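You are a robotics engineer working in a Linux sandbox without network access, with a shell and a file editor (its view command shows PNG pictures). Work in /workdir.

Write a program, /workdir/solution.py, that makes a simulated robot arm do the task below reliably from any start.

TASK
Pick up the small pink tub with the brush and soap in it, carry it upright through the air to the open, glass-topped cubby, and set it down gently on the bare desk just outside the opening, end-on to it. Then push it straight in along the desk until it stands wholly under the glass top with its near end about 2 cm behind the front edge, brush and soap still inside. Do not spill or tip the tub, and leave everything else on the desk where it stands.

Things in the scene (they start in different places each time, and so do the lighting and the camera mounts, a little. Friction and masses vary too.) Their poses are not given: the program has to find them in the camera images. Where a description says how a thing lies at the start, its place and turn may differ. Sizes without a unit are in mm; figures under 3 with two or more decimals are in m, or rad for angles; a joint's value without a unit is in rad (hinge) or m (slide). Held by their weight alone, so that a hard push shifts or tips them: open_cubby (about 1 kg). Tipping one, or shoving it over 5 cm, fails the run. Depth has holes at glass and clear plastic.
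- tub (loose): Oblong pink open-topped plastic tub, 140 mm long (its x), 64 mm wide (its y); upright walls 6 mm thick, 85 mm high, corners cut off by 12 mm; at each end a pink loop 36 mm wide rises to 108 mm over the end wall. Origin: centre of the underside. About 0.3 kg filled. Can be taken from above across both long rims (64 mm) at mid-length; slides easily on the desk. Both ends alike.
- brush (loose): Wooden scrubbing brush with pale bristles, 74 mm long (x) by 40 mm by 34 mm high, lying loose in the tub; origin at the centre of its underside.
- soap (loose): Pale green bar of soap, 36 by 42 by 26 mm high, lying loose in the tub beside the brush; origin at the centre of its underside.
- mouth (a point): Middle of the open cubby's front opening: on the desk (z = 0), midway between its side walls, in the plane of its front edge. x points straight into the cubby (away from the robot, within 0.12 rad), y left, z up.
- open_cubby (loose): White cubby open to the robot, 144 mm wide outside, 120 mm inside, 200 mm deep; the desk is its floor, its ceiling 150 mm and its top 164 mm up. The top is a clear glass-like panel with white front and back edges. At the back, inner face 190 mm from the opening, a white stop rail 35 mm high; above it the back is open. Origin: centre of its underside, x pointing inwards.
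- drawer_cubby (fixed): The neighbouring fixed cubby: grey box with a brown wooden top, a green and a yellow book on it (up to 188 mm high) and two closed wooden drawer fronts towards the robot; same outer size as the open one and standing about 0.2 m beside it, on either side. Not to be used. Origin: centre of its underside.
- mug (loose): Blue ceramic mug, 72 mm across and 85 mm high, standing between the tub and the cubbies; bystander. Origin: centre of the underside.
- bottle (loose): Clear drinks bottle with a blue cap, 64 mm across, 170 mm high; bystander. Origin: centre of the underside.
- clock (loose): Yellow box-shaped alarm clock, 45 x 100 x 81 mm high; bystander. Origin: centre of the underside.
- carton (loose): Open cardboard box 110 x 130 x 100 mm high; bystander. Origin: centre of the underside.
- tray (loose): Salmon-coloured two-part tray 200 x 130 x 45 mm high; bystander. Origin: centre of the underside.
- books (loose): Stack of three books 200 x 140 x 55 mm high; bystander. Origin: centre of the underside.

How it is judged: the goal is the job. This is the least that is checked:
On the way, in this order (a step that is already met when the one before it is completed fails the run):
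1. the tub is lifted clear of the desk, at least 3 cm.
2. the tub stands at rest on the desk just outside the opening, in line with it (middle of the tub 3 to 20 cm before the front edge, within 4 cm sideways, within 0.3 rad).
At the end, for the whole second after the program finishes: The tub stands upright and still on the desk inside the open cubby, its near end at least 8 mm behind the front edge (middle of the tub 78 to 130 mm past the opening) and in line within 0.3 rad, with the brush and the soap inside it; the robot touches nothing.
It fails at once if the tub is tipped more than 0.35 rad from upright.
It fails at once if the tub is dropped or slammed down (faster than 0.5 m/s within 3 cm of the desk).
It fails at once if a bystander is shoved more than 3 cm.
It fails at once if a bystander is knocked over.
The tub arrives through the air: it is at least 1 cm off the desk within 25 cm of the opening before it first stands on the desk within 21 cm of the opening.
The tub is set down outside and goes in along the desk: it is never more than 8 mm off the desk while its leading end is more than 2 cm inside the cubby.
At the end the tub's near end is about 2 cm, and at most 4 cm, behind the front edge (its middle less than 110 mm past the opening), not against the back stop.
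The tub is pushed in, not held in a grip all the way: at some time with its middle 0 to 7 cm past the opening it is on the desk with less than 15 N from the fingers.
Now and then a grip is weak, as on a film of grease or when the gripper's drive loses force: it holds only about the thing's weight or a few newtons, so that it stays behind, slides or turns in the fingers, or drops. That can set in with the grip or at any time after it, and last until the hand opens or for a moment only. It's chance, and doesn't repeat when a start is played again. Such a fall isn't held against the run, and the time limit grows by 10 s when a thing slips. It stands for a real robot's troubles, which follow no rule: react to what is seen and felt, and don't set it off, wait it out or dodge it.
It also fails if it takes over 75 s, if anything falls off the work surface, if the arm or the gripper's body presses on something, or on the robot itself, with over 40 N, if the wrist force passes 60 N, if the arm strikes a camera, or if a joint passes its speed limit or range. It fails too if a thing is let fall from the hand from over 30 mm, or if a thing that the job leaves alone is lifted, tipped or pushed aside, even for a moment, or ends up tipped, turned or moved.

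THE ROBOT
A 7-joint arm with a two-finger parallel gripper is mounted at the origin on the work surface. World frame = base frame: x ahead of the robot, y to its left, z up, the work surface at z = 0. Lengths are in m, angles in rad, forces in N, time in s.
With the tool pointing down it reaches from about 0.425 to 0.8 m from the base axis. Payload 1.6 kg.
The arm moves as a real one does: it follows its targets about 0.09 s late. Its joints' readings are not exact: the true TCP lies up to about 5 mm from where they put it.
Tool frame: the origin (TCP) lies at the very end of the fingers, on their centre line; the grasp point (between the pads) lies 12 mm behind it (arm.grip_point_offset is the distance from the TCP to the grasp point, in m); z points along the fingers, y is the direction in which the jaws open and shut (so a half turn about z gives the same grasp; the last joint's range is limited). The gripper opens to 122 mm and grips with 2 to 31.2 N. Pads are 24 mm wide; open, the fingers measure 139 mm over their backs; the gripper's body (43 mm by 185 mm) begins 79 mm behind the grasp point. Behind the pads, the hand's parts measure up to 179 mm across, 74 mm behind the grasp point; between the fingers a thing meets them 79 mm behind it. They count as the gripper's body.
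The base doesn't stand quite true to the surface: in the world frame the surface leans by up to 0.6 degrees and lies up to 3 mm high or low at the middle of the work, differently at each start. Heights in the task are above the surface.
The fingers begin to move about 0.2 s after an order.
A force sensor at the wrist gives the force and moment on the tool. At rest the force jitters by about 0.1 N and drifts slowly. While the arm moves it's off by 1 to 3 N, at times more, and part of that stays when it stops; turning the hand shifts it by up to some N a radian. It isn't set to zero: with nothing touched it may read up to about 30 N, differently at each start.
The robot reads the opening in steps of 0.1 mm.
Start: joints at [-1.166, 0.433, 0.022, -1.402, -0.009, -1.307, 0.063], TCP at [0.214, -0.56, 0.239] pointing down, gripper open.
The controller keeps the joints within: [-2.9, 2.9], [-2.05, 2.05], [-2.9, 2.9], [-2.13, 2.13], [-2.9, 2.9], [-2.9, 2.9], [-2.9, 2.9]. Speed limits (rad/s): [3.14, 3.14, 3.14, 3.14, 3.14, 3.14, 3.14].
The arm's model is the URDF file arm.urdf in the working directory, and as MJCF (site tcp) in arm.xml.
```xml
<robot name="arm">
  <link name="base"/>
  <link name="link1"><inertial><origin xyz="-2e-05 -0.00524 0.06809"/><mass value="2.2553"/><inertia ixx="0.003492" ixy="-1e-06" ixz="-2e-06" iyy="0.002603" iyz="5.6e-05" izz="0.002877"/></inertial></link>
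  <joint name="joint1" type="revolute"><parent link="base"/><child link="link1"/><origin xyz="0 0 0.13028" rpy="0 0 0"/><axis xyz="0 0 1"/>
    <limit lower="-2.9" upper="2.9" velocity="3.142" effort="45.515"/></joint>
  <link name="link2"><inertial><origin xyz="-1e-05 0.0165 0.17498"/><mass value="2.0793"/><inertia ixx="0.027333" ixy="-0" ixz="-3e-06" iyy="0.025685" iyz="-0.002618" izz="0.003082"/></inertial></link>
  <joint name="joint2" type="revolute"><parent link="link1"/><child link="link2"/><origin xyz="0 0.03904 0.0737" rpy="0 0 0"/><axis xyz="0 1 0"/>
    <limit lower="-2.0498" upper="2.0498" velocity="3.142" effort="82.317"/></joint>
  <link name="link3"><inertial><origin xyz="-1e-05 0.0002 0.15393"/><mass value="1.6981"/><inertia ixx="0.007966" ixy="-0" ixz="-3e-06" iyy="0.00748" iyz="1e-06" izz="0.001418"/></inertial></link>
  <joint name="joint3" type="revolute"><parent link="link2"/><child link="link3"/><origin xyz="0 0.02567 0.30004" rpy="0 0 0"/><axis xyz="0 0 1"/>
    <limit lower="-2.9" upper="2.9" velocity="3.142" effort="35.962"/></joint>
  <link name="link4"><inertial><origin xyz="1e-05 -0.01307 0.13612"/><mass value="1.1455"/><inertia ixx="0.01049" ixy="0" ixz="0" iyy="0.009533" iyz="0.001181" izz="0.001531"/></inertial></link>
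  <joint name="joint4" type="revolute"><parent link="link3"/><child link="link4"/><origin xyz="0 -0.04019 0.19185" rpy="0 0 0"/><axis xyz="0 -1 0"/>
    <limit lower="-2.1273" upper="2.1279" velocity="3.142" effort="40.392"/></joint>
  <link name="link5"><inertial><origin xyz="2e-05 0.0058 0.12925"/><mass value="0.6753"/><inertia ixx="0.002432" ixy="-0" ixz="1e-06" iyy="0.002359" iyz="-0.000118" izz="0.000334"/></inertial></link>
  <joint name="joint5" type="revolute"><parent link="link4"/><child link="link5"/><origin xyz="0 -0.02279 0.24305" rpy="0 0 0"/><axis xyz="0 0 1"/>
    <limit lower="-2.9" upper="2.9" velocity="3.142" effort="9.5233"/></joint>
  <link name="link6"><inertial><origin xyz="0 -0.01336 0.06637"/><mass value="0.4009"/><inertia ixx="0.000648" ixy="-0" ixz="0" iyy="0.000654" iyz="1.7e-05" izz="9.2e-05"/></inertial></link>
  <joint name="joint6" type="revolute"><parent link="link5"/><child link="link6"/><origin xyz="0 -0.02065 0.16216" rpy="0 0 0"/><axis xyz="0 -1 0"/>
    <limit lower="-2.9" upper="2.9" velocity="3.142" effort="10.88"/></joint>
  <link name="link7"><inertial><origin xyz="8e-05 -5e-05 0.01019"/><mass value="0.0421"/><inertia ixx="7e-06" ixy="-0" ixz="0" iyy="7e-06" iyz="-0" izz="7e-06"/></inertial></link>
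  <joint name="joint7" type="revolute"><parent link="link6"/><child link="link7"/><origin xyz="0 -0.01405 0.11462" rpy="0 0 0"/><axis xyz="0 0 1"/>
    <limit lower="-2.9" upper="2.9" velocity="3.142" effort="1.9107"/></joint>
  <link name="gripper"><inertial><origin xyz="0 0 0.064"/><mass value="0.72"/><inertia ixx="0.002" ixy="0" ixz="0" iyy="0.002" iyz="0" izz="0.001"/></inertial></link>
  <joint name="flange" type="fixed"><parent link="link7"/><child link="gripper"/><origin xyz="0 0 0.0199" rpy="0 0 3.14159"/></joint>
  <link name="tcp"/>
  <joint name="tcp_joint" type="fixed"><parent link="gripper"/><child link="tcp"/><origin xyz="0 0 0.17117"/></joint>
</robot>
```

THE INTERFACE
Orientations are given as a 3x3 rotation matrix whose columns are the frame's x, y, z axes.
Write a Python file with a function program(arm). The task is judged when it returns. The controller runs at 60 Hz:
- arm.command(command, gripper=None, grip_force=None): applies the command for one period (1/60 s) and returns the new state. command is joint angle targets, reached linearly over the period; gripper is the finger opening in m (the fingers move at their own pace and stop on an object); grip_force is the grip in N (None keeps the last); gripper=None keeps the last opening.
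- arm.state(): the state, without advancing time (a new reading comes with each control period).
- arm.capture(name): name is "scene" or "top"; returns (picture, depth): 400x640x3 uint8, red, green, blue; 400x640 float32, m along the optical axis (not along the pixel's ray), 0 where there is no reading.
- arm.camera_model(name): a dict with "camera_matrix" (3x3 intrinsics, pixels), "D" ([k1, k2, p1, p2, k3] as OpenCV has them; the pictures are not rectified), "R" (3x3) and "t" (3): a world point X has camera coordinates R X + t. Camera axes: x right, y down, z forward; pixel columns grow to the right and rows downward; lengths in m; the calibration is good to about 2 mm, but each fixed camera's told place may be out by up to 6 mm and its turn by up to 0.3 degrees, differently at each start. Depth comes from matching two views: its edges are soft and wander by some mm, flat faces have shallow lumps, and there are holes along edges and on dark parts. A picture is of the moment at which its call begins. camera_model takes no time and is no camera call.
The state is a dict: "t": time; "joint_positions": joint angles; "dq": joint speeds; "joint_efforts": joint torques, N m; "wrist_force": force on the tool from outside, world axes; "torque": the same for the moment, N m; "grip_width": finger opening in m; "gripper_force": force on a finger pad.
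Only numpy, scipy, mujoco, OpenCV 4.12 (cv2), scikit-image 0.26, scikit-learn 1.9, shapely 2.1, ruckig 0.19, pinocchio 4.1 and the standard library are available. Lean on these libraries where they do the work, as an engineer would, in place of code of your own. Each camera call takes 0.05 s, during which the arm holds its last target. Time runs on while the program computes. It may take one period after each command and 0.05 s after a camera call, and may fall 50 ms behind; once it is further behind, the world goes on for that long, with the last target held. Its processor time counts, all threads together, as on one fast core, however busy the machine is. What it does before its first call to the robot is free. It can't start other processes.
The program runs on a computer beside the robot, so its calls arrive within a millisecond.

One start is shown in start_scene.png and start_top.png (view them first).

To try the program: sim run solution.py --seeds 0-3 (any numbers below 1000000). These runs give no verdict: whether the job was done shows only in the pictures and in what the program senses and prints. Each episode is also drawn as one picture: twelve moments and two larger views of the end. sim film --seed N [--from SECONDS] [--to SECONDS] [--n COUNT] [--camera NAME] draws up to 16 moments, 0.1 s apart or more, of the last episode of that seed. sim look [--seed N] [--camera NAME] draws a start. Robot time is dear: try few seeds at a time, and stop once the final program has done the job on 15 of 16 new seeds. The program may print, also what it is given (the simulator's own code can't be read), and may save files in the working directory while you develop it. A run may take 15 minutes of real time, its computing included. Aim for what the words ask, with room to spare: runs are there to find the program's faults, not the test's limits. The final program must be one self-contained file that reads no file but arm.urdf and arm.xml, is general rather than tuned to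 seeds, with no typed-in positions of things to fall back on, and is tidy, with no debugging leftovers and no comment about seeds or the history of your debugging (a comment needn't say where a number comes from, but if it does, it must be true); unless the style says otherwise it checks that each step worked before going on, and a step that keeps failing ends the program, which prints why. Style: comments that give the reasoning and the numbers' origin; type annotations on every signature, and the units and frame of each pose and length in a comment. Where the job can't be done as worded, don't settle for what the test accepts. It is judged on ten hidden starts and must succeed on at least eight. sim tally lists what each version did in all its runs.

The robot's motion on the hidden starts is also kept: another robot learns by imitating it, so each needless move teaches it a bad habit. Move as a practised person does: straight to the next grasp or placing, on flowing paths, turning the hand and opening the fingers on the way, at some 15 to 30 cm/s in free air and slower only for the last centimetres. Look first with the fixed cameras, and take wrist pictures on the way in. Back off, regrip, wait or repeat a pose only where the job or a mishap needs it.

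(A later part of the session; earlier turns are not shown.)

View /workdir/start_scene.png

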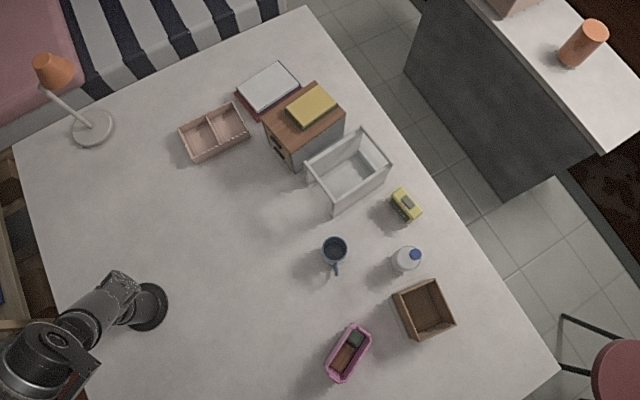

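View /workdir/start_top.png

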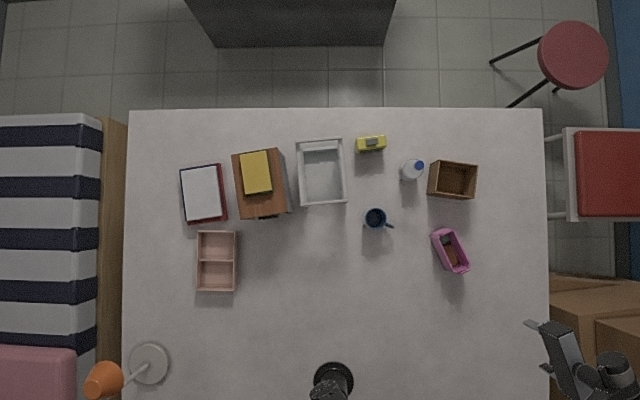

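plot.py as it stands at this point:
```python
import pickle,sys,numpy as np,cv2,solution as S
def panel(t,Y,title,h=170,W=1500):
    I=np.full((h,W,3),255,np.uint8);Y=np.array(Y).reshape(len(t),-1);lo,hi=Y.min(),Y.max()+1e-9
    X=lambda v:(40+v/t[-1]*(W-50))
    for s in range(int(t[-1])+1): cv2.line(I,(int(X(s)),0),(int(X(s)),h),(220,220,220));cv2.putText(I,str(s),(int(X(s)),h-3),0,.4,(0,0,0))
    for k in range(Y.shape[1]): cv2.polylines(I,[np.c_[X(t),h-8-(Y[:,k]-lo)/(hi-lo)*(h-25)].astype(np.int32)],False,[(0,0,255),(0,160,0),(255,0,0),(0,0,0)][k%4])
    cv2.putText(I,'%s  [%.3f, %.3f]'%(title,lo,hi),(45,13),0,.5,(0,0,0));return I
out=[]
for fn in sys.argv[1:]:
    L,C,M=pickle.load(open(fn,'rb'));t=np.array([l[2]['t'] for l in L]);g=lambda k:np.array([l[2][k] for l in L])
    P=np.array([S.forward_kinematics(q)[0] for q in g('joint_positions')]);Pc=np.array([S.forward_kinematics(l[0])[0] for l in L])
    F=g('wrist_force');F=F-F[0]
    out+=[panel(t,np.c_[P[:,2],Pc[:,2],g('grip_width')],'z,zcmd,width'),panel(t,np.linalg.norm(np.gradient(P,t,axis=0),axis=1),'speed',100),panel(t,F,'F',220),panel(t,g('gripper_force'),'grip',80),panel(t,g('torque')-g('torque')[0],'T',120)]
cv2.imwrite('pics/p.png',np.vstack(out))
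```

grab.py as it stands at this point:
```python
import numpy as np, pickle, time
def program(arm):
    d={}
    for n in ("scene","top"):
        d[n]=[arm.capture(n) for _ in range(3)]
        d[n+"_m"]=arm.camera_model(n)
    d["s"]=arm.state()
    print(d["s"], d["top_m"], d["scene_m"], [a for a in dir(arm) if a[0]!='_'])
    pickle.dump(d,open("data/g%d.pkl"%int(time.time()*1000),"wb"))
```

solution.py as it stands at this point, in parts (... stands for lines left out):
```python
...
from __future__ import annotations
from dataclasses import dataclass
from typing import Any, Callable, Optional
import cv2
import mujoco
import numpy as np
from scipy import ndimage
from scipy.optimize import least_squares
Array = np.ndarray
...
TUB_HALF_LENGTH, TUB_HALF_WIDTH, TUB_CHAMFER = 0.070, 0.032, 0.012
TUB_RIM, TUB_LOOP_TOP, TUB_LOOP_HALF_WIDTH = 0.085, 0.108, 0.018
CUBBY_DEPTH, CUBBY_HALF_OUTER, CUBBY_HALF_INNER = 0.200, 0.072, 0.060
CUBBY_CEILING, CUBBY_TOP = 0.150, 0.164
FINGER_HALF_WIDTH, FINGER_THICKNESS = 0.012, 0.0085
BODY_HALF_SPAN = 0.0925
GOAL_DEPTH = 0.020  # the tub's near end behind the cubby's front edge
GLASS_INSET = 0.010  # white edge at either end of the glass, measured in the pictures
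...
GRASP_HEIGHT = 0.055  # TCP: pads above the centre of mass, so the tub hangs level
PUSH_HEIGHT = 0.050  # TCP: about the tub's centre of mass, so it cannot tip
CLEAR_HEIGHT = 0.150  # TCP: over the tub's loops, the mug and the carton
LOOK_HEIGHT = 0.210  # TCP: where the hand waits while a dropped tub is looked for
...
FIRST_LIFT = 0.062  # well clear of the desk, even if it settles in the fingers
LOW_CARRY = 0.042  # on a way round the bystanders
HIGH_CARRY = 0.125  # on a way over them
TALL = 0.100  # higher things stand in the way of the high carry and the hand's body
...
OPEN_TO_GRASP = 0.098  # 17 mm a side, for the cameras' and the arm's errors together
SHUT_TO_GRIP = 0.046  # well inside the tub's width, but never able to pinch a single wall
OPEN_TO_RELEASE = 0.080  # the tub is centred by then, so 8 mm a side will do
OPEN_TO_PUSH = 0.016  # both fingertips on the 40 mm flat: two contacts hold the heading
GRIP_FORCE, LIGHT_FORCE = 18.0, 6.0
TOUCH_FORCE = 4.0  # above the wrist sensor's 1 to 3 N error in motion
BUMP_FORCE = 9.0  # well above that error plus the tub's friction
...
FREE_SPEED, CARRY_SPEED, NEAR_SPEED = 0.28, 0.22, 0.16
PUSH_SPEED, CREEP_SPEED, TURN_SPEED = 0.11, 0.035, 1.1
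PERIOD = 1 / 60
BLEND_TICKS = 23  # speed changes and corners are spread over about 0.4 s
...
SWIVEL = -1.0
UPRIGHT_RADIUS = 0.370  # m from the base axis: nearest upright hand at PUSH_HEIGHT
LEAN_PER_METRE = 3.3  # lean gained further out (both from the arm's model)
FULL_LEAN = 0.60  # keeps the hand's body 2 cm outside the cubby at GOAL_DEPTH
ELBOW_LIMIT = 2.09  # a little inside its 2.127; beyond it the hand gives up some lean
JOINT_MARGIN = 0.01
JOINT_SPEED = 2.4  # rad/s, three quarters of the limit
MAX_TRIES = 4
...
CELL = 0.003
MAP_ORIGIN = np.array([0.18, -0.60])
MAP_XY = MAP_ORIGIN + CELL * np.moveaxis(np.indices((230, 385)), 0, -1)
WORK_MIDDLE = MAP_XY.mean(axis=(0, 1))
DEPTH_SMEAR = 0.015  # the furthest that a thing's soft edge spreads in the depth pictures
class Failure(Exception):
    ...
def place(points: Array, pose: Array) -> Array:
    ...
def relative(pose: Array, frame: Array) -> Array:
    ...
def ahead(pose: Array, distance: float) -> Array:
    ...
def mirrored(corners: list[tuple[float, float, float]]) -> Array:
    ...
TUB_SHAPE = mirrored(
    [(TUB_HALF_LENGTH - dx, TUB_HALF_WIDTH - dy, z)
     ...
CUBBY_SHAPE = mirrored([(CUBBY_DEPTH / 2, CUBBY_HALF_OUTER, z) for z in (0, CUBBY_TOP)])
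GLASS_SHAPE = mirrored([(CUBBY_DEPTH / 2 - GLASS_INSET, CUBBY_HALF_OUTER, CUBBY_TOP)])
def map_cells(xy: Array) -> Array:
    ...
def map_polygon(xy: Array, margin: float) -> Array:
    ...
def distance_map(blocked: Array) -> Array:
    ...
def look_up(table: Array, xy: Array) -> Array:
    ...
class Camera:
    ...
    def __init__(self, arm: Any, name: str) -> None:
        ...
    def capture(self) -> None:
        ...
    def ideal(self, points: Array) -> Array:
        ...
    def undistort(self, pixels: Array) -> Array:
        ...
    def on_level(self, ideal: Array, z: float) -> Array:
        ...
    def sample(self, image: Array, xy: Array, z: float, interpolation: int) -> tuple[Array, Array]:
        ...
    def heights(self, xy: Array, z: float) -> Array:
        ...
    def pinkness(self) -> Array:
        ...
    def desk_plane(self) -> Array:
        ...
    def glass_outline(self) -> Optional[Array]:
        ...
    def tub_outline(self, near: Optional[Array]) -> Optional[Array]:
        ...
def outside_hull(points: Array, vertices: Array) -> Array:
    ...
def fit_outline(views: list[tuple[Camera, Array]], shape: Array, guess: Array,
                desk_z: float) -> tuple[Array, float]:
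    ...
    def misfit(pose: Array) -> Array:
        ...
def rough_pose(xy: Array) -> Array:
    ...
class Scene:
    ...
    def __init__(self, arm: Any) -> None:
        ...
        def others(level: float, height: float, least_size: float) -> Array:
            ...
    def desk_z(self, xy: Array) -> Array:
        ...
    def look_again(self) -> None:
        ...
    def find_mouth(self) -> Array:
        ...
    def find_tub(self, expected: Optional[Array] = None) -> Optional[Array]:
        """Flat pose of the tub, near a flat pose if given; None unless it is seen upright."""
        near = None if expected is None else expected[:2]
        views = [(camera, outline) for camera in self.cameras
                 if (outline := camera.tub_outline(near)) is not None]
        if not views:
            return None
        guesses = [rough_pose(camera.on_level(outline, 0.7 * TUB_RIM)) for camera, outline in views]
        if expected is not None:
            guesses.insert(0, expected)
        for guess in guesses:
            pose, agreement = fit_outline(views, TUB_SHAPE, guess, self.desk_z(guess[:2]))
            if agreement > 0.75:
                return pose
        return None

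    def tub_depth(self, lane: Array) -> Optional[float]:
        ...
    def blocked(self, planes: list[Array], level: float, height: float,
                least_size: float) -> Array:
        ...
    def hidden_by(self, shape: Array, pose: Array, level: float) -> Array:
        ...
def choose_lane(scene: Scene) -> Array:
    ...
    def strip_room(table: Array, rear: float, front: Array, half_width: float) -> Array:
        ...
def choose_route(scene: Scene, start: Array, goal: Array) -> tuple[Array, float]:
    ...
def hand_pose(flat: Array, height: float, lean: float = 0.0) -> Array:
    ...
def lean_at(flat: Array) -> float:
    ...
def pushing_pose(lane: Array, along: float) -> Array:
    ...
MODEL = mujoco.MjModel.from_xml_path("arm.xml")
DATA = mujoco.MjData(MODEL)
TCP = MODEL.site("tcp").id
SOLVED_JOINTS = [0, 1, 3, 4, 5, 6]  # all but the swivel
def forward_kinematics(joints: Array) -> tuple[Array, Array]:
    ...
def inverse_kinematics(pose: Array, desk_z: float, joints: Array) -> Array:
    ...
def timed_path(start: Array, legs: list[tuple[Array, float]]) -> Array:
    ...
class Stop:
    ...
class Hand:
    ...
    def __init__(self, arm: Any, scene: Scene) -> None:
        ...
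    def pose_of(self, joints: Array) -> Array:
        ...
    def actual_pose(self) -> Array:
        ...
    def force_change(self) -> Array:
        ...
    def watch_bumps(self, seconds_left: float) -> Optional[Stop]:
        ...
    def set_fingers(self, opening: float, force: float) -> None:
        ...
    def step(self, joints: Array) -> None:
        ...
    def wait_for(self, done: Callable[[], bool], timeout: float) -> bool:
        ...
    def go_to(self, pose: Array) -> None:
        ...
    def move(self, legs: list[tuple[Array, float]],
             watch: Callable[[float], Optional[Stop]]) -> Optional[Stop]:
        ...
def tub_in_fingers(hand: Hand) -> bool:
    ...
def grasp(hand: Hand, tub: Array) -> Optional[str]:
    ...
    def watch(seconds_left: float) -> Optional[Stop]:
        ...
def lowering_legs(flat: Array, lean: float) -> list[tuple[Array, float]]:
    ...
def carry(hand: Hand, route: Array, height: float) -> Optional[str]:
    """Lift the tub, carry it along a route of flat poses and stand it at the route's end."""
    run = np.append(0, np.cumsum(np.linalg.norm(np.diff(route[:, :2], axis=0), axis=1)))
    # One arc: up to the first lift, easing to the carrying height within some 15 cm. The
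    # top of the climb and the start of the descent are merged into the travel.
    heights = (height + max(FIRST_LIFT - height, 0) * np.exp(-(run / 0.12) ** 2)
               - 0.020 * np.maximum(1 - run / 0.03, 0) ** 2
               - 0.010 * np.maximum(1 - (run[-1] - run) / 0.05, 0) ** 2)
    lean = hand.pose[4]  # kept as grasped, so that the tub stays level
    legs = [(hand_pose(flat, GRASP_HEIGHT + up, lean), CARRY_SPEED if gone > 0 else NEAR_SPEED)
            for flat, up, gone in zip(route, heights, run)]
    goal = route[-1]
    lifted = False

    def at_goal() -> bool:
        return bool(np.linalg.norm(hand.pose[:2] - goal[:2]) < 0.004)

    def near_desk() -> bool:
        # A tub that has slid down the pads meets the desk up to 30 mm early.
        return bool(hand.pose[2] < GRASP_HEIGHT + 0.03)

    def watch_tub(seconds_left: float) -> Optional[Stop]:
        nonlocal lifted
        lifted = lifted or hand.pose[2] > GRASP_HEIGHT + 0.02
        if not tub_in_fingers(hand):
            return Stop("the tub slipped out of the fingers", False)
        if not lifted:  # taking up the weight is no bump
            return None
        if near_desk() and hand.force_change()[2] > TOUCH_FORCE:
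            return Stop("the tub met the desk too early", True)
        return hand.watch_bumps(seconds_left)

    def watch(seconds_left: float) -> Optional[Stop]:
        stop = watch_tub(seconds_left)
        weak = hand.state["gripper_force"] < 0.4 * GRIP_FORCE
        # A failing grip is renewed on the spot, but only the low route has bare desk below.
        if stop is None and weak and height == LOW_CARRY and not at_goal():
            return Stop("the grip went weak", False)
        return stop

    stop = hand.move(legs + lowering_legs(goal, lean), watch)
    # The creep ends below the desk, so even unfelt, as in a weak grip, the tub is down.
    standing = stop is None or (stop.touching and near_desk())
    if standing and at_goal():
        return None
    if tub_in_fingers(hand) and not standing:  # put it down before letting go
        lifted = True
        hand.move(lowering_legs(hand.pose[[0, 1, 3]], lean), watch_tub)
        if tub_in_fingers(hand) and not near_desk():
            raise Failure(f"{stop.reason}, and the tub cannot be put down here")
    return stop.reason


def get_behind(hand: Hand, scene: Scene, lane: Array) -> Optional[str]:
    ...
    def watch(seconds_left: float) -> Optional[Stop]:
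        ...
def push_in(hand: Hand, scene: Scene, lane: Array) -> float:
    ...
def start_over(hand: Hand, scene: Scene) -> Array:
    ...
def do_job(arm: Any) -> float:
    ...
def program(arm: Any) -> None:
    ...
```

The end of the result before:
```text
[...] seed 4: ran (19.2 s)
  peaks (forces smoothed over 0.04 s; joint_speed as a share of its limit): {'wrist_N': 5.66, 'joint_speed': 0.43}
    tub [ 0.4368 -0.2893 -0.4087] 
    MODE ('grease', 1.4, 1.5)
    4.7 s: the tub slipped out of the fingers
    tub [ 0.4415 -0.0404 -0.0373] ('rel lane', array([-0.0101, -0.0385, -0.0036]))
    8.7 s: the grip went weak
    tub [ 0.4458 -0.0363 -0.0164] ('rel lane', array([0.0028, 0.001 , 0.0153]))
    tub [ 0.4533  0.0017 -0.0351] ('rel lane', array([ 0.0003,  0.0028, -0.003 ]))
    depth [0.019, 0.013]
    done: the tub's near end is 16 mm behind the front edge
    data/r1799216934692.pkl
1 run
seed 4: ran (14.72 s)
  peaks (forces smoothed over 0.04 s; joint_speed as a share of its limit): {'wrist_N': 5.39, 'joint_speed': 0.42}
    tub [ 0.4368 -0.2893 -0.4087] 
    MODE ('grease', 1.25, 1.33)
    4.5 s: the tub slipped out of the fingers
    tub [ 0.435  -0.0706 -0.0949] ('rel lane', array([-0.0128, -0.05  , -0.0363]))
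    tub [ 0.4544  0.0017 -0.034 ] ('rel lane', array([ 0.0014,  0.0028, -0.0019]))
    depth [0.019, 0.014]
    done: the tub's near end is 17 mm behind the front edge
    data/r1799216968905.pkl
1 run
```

```bash
cd /workdir; python plot.py data/r1799216934692.pkl; python - <<'E'
s=open('solution.py').read()
a='''        if not views:
            return None
'''
assert s.count(a)==1
s=s.replace(a,'''        if sum(len(outline) for _, outline in views) < 100:  # one full outline has about 170
            return None
''')
open('solution.py','w').write(s)
import pickle,numpy as np
L,C,M=pickle.load(open('data/r1799216934692.pkl','rb'))
for c,g,st in L:
    if 7.7<st['t']<9.0: print(round(st['t'],2),round(st['grip_width'],4),round(st['gripper_force'],1),st['wrist_force'].round(1),end=' | ')
E
```

View /workdir/pics/p.png

```text
7.72 0.064 17.9 [-6.  -1.4 -2.4] | 7.73 0.064 17.9 [-5.6 -1.2 -2.8] | 7.75 0.064 17.9 [-5.5 -0.9 -3.9] | 7.77 0.0639 13.5 [-4.7 -2.4 -4. ] | 7.78 0.0639 7.6 [-5.9 -2.5 -3.9] | 7.8 0.0639 5.4 [-5.5 -1.9 -4.9] | 7.82 0.064 4.6 [-6.4 -2.6 -4.8] | 7.83 0.0639 18.0 [-5.5 -1.3 -4.2] | 7.85 0.0639 18.0 [-6.4 -1.7 -5.3] | 7.87 0.0639 18.0 [-5.3 -1.  -5.5] | 7.88 0.0639 18.0 [-4.3 -1.6 -5.4] | 7.9 0.0639 18.0 [-6.8 -0.3 -5. ] | 7.92 0.0639 18.0 [-6.8  0.1 -5.3] | 7.93 0.0639 18.0 [-7.1 -0.5 -5.8] | 7.95 0.0639 18.0 [-7.5 -0.3 -5.3] | 7.97 0.0639 18.0 [-6.9 -1.4 -5.4] | 7.98 0.0639 18.0 [-7.1 -1.  -5.5] | 8.0 0.0639 18.0 [-7.  -0.3 -5.2] | 8.02 0.0639 18.0 [-7.2 -1.5 -4.5] | 8.03 0.0639 18.0 [-6.4 -1.2 -4.4] | 8.05 0.0639 18.0 [-6.5 -2.1 -4.7] | 8.07 0.0639 18.0 [-6.8 -2.4 -5.5] | 8.08 0.0639 18.0 [-6.7 -2.1 -5.7] | 8.1 0.0639 18.0 [-6.8 -2.2 -5.9] | 8.12 0.0639 18.0 [-6.6 -1.9 -5.9] | 8.13 0.0639 18.0 [-6.7 -1.9 -5.9] | 8.15 0.0639 18.0 [-6.7 -2.2 -5.4] | 8.17 0.0639 18.0 [-6.6 -2.1 -5.6] | 8.18 0.0639 18.0 [-6.5 -2.  -5.7] | 8.2 0.0639 18.0 [-6.4 -2.  -5.9] | 8.22 0.0639 18.0 [-6.8 -1.9 -5.8] | 8.23 0.0639 18.0 [-6.5 -1.9 -5.6] | 8.25 0.0639 18.0 [-6.7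 -1.7 -5.3] | 8.27 0.0639 18.0 [-7.5 -0.9 -4.7] | 8.28 0.0639 18.0 [-7.2 -0.6 -4.4] | 8.3 0.0639 18.0 [-7.  -0.7 -4.4] | 8.32 0.0639 18.0 [-6.6 -1.2 -4.7] | 8.33 0.0639 18.0 [-7.  -0.9 -5. ] | 8.35 0.0639 18.0 [-6.6 -0.9 -4.9] | 8.37 0.0639 18.0 [-7.  -0.8 -5.4] | 8.38 0.0639 18.0 [-7.3 -1.2 -5.7] | 8.4 0.0639 18.0 [-6.9 -1.4 -6.2] | 8.42 0.0639 18.0 [-6.9 -2.4 -6.1] | 8.43 0.0639 18.0 [-7.1 -2.1 -5.4] | 8.45 0.0639 18.0 [-7.7 -1.6 -5.2] | 8.47 0.0639 18.0 [-7.5 -0.7 -5.7] | 8.48 0.0639 18.0 [-7.4 -1.1 -5.6] | 8.5 0.0639 18.0 [-8.2 -1.7 -6.2] | 8.52 0.0639 18.0 [-8.2 -2.1 -6.3] | 8.53 0.0639 18.0 [-8.7 -1.7 -6.2] | 8.55 0.0639 18.0 [-8.4 -0.9 -6.2] | 8.57 0.0639 18.0 [-8.1 -1.3 -6.7] | 8.58 0.0639 18.0 [-7.8 -2.5 -6.4] | 8.6 0.0639 18.0 [-7.4 -2.5 -6.3] | 8.62 0.0639 18.0 [-6.7 -2.5 -5.7] | 8.63 0.0639 18.0 [-6.8 -2.3 -6.2] | 8.65 0.0639 18.0 [-6.1 -1.9 -5.8] | 8.67 0.0639 18.0 [-6.  -1.5 -5.1] | 8.68 0.0639 18.0 [-5.6 -1.4 -2.8] | 8.7 0.0639 18.0 [-6.5 -1.1 -1. ] | 8.72 0.0639 18.0 [-7.5 -0.4 -0.3] | 8.73 0.0639 18.0 [-7.2 -0.4  2.8] | 8.75 0.0639 18.0 [-7.1 -0.3  3.2] | 8.77 0.0639 18.0 [-6.9 -0.8  2.8] | 8.78 0.0639 18.0 [-6.3 -0.9  1.1] | 8.8 0.0639 18.0 [-5.8 -1.2 -0.8] | 8.82 0.0639 18.0 [-6.4 -1.7 -1.6] | 8.83 0.0639 18.0 [-6.5 -1.8 -1.2] | 8.85 0.0639 18.0 [-6.7 -2.  -0.3] | 8.87 0.0639 18.0 [-6.2 -1.9 -0.8] | 8.88 0.0639 18.0 [-6.  -1.6 -1.6] | 8.9 0.0639 18.0 [-6.  -1.5 -0.5] | 8.92 0.0639 18.0 [-6.4 -1.6  0.1] | 8.93 0.0639 18.0 [-6.5 -1.8 -0.3] | 8.95 0.0647 0.0 [-6.  -1.5 -2.5] | 8.97 0.0662 0.0 [-6.  -1.9 -2.9] | 8.98 0.0681 0.0 [-6.7 -2.  -3. ] |
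```

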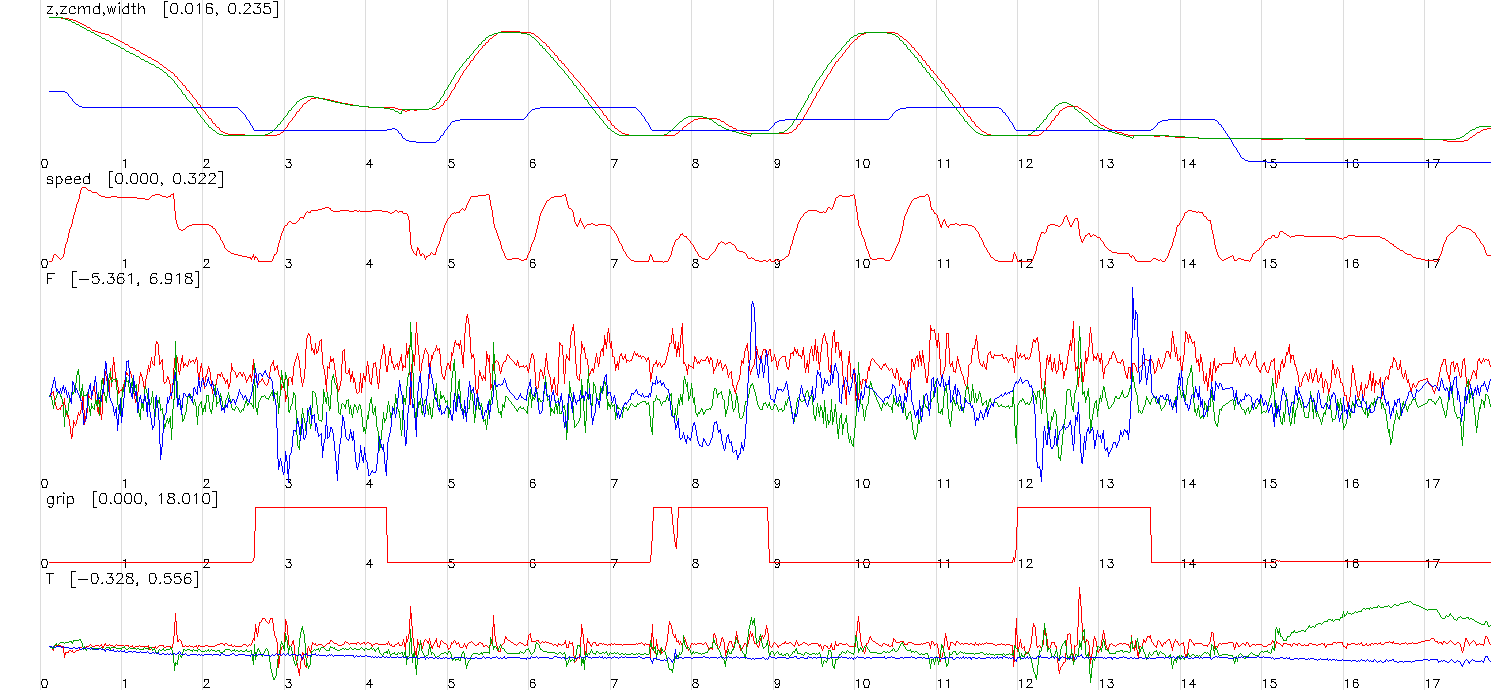

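```bash
cd /workdir; python - <<'E'
s=open('solution.py').read()
def rep(a,b):
    global s
    assert s.count(a)==1,(a,s.count(a));s=s.replace(a,b)
rep('''        stop = watch_tub(seconds_left)
        weak = hand.state["gripper_force"] < 0.4 * GRIP_FORCE
        # A failing grip is renewed on the spot, but only the low route has bare desk below.
''','''        nonlocal last_firm
        stop = watch_tub(seconds_left)
        if hand.state["gripper_force"] > 0.4 * GRIP_FORCE:
            last_firm = hand.state["t"]
        # A dip that leaves the tub in the fingers needs no regrip. A lasting weakness does,
        # on the spot, but only the low route has bare desk below it.
        weak = hand.state["t"] - last_firm > 0.2
''')
rep("    lifted = False\n",'    lifted, last_firm = False, hand.state["t"]\n')
open('solution.py','w').write(s)
E
cat > diff.py <<'E'
import pickle,sys,cv2,numpy as np
out=[]
for fn in sys.argv[1:]:
    L,C,M=pickle.load(open(fn,'rb'));a=C[0][2][0].mean(2);b=C[-2][2][0].mean(2);b*=np.median(a)/np.median(b)
    out.append(np.clip(np.dstack([a,b,b])*1.3,0,255).astype(np.uint8)[120:300,170:500])
out+=[0*out[0]]*(-len(out)%3)
cv2.imwrite('pics/p.png',cv2.resize(np.vstack([np.hstack(out[i:i+3]) for i in range(0,len(out),3)]),None,fx=1.9,fy=1.9))
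E
python diff.py data/r1799216261274.pkl data/r1799216239011.pkl data/r1799216500136.pkl data/r1799216773626.pkl data/r1799216805357.pkl data/r1799216836331.pkl
cat > grab.py <<'E'
import pickle, time
def program(arm):
    d={}
    for n in ("top","scene"):
        d[n]=[arm.capture(n)];d[n+"_m"]=arm.camera_model(n)
    pickle.dump(d,open("data/h%d.pkl"%int(time.time()*1e6),"wb"))
E
sim run grab.py --seeds 100-131 | tail -1; python off.py 'data/h*.pkl' | grep -v bias | cut -c1-130
```

View /workdir/pics/p.png

View /workdir/pics/d.png

```text
32 run
0 [0.5681 0.0153 0.0063] [ 0.5162 -0.3239 -0.4502] [0.9, 1.0, 0.98] lane [-0.085 -0.     0.   ] 0.042 t 0.11 0.00 0.01 [0.0039 0.0
1 [0.5832 0.0215 0.1209] [ 0.4167 -0.3257 -0.1987] [0.98, 0.98, 1.0] lane [-0.085 -0.     0.   ] 0.042 t 0.08 0.00 0.01 [0.0026 0.
2 [ 0.5644  0.0005 -0.0993] [ 0.4931 -0.3538  0.1104] [1.0, 1.0, 1.0] lane [-0.085  -0.0085  0.03  ] 0.042 t 0.07 0.00 0.01 [0.000
3 [ 0.5405  0.2477 -0.0905] [ 0.4478 -0.3329  0.3555] [1.0, 0.94, 1.0] lane [-0.085  0.     0.   ] 0.042 t 0.08 0.00 0.01 [ 0.0012
4 [ 0.5562  0.174  -0.0081] [ 0.5184 -0.2658 -0.3663] [0.96, 0.98, 1.0] lane [-0.085 -0.     0.   ] 0.042 t 0.09 0.00 0.01 [0.0038
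5 [ 0.5496  0.2541 -0.0018] [ 0.4821 -0.2624  0.0012] [0.91, 1.0, 1.0] lane [-0.085 -0.     0.   ] 0.042 t 0.08 0.00 0.01 [ 0.0014
6 [ 0.5698  0.2434 -0.1012] [ 0.4676 -0.3376 -0.0385] [1.0, 1.0, 1.0] lane [-0.085  0.     0.   ] 0.042 t 0.08 0.00 0.01 [ 0.0011 
7 [ 0.5348 -0.0847  0.1129] [ 0.4193 -0.3408  0.2365] [1.0, 0.99, 1.0] lane [-0.085  0.     0.   ] 0.042 t 0.07 0.00 0.01 [ 0.0005
8 [ 0.5664  0.1466 -0.0747] [ 0.4786 -0.3834 -0.1413] [0.98, 1.0, 1.0] lane [-0.085 -0.     0.   ] 0.042 t 0.07 0.00 0.01 [0.0033 
9 [0.5672 0.2021 0.0761] [ 0.499  -0.2741 -0.1695] [1.0, 0.98, 0.88] lane [-0.085  0.     0.   ] 0.042 t 0.07 0.00 0.01 [ 0.0042 -
10 [ 0.5525 -0.0446  0.0295] [ 0.5132 -0.3795  0.0046] [1.0, 0.99, 1.0] lane [-0.085 -0.     0.   ] 0.042 t 0.08 0.00 0.01 [ 0.001
11 [0.5536 0.2156 0.1051] [ 0.4791 -0.3787  0.1574] [1.0, 1.0, 1.0] lane [-0.085  0.     0.   ] 0.042 t 0.09 0.00 0.01 [0.0003 0.0
12 [0.5405 0.2411 0.0082] [ 0.4289 -0.3226 -0.4687] [1.0, 1.0, 0.98] lane [-0.085 -0.     0.   ] 0.042 t 0.10 0.00 0.01 [0.0013 0.
13 [ 0.6019  0.1356 -0.0878] [ 0.4362 -0.3218 -0.4512] [1.0, 1.0, 0.97] lane [-0.085  0.009  0.   ] 0.042 t 0.10 0.00 0.01 [-0.001
14 [0.558  0.2129 0.1189] [ 0.4549 -0.4032  0.1991] [0.98, 0.98, 1.0] lane [-0.085  0.     0.   ] 0.042 t 0.10 0.00 0.01 [0.0017 0
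15 [ 0.5853 -0.0359 -0.0331] [ 0.4352 -0.3376  0.1598] [1.0, 1.0, 1.0] lane [-0.085  0.003  0.   ] 0.042 t 0.09 0.00 0.01 [ 0.0008
16 [ 0.5857 -0.0432 -0.055 ] [ 0.4077 -0.3666  0.442 ] [1.0, 1.0, 0.99] lane [-0.0847  0.0136 -0.09  ] 0.042 t 0.08 0.00 0.01 [0.0
17 [0.5397 0.1401 0.0826] [ 0.4795 -0.3663 -0.1334] [0.95, 0.95, 1.0] lane [-0.085  0.003  0.   ] 0.042 t 0.08 0.00 0.01 [0.003  0
18 [ 0.5547 -0.0245  0.0278] [ 0.4419 -0.2469 -0.28  ] [1.0, 0.98, 1.0] lane [-0.085  0.     0.   ] 0.042 t 0.08 0.00 0.01 [ 0.   
19 [ 0.6099  0.04   -0.0301] [ 0.5408 -0.3715 -0.3476] [0.95, 0.99, 0.98] lane [-0.085  0.     0.   ] 0.042 t 0.09 0.00 0.01 [0.00
20 [ 0.5995  0.0225 -0.0317] [ 0.4828 -0.4055  0.1455] [1.0, 1.0, 0.94] lane [-0.085  -0.0145  0.03  ] 0.042 t 0.10 0.00 0.01 [ 0.
21 [0.5572 0.1649 0.0189] [ 0.447  -0.3252  0.0878] [0.98, 0.98, 1.0] lane [-0.085  0.     0.   ] 0.042 t 0.11 0.00 0.01 [ 0.0018 
22 [0.5772 0.2171 0.0021] [ 0.4461 -0.355  -0.2792] [1.0, 0.99, 1.0] lane [-0.085 -0.     0.   ] 0.042 t 0.11 0.00 0.01 [-0.0007 -
23 [ 0.6157 -0.0226  0.0346] [ 0.4659 -0.3688 -0.31  ] [1.0, 1.0, 0.99] lane [-0.085 -0.     0.   ] 0.125 t 0.09 0.00 0.02 [0.0056
24 [ 0.5733  0.2607 -0.0061] [ 0.5231 -0.2718  0.2483] [0.96, 0.98, 1.0] lane [-0.085 -0.     0.   ] 0.125 t 0.09 0.00 0.02 [ 0.00
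25 [ 0.5174 -0.0312 -0.1072] [ 0.5448 -0.2893 -0.3132] [0.97, 1.0, 1.0] lane [-0.085  0.     0.   ] 0.125 t 0.09 0.00 0.02 [ 0.001
26 [ 0.5667  0.2124 -0.0489] [ 0.4618 -0.3553  0.4791] [0.94, 1.0, 1.0] lane [-0.085  0.     0.   ] 0.042 t 0.09 0.00 0.01 [ 0.003
27 [ 0.5701  0.0259 -0.0425] [ 0.3769 -0.3761  0.3994] [1.0, 1.0, 1.0] lane [-0.085  0.     0.   ] 0.042 t 0.07 0.00 0.01 [ 0.0007
28 [ 0.5842  0.147  -0.0616] [ 0.4533 -0.3163 -0.0842] [1.0, 0.99, 1.0] lane [-0.085  0.     0.   ] 0.042 t 0.08 0.00 0.01 [ 0.002
29 [0.576  0.2013 0.0603] [ 0.4154 -0.3866  0.3913] [1.0, 1.0, 0.97] lane [-0.085  0.     0.   ] 0.042 t 0.09 0.00 0.01 [ 0.0032 -
30 [ 0.5501  0.19   -0.0044] [ 0.425  -0.4237 -0.0826] [0.98, 1.0, 1.0] lane [-0.085  0.     0.   ] 0.042 t 0.08 0.00 0.01 [0.0014
31 [0.5839 0.0282 0.0386] [ 0.5015 -0.3239 -0.3183] [1.0, 0.99, 1.0] lane [-0.085  0.     0.   ] 0.042 t 0.07 0.00 0.01 [ 0.0016 -
```

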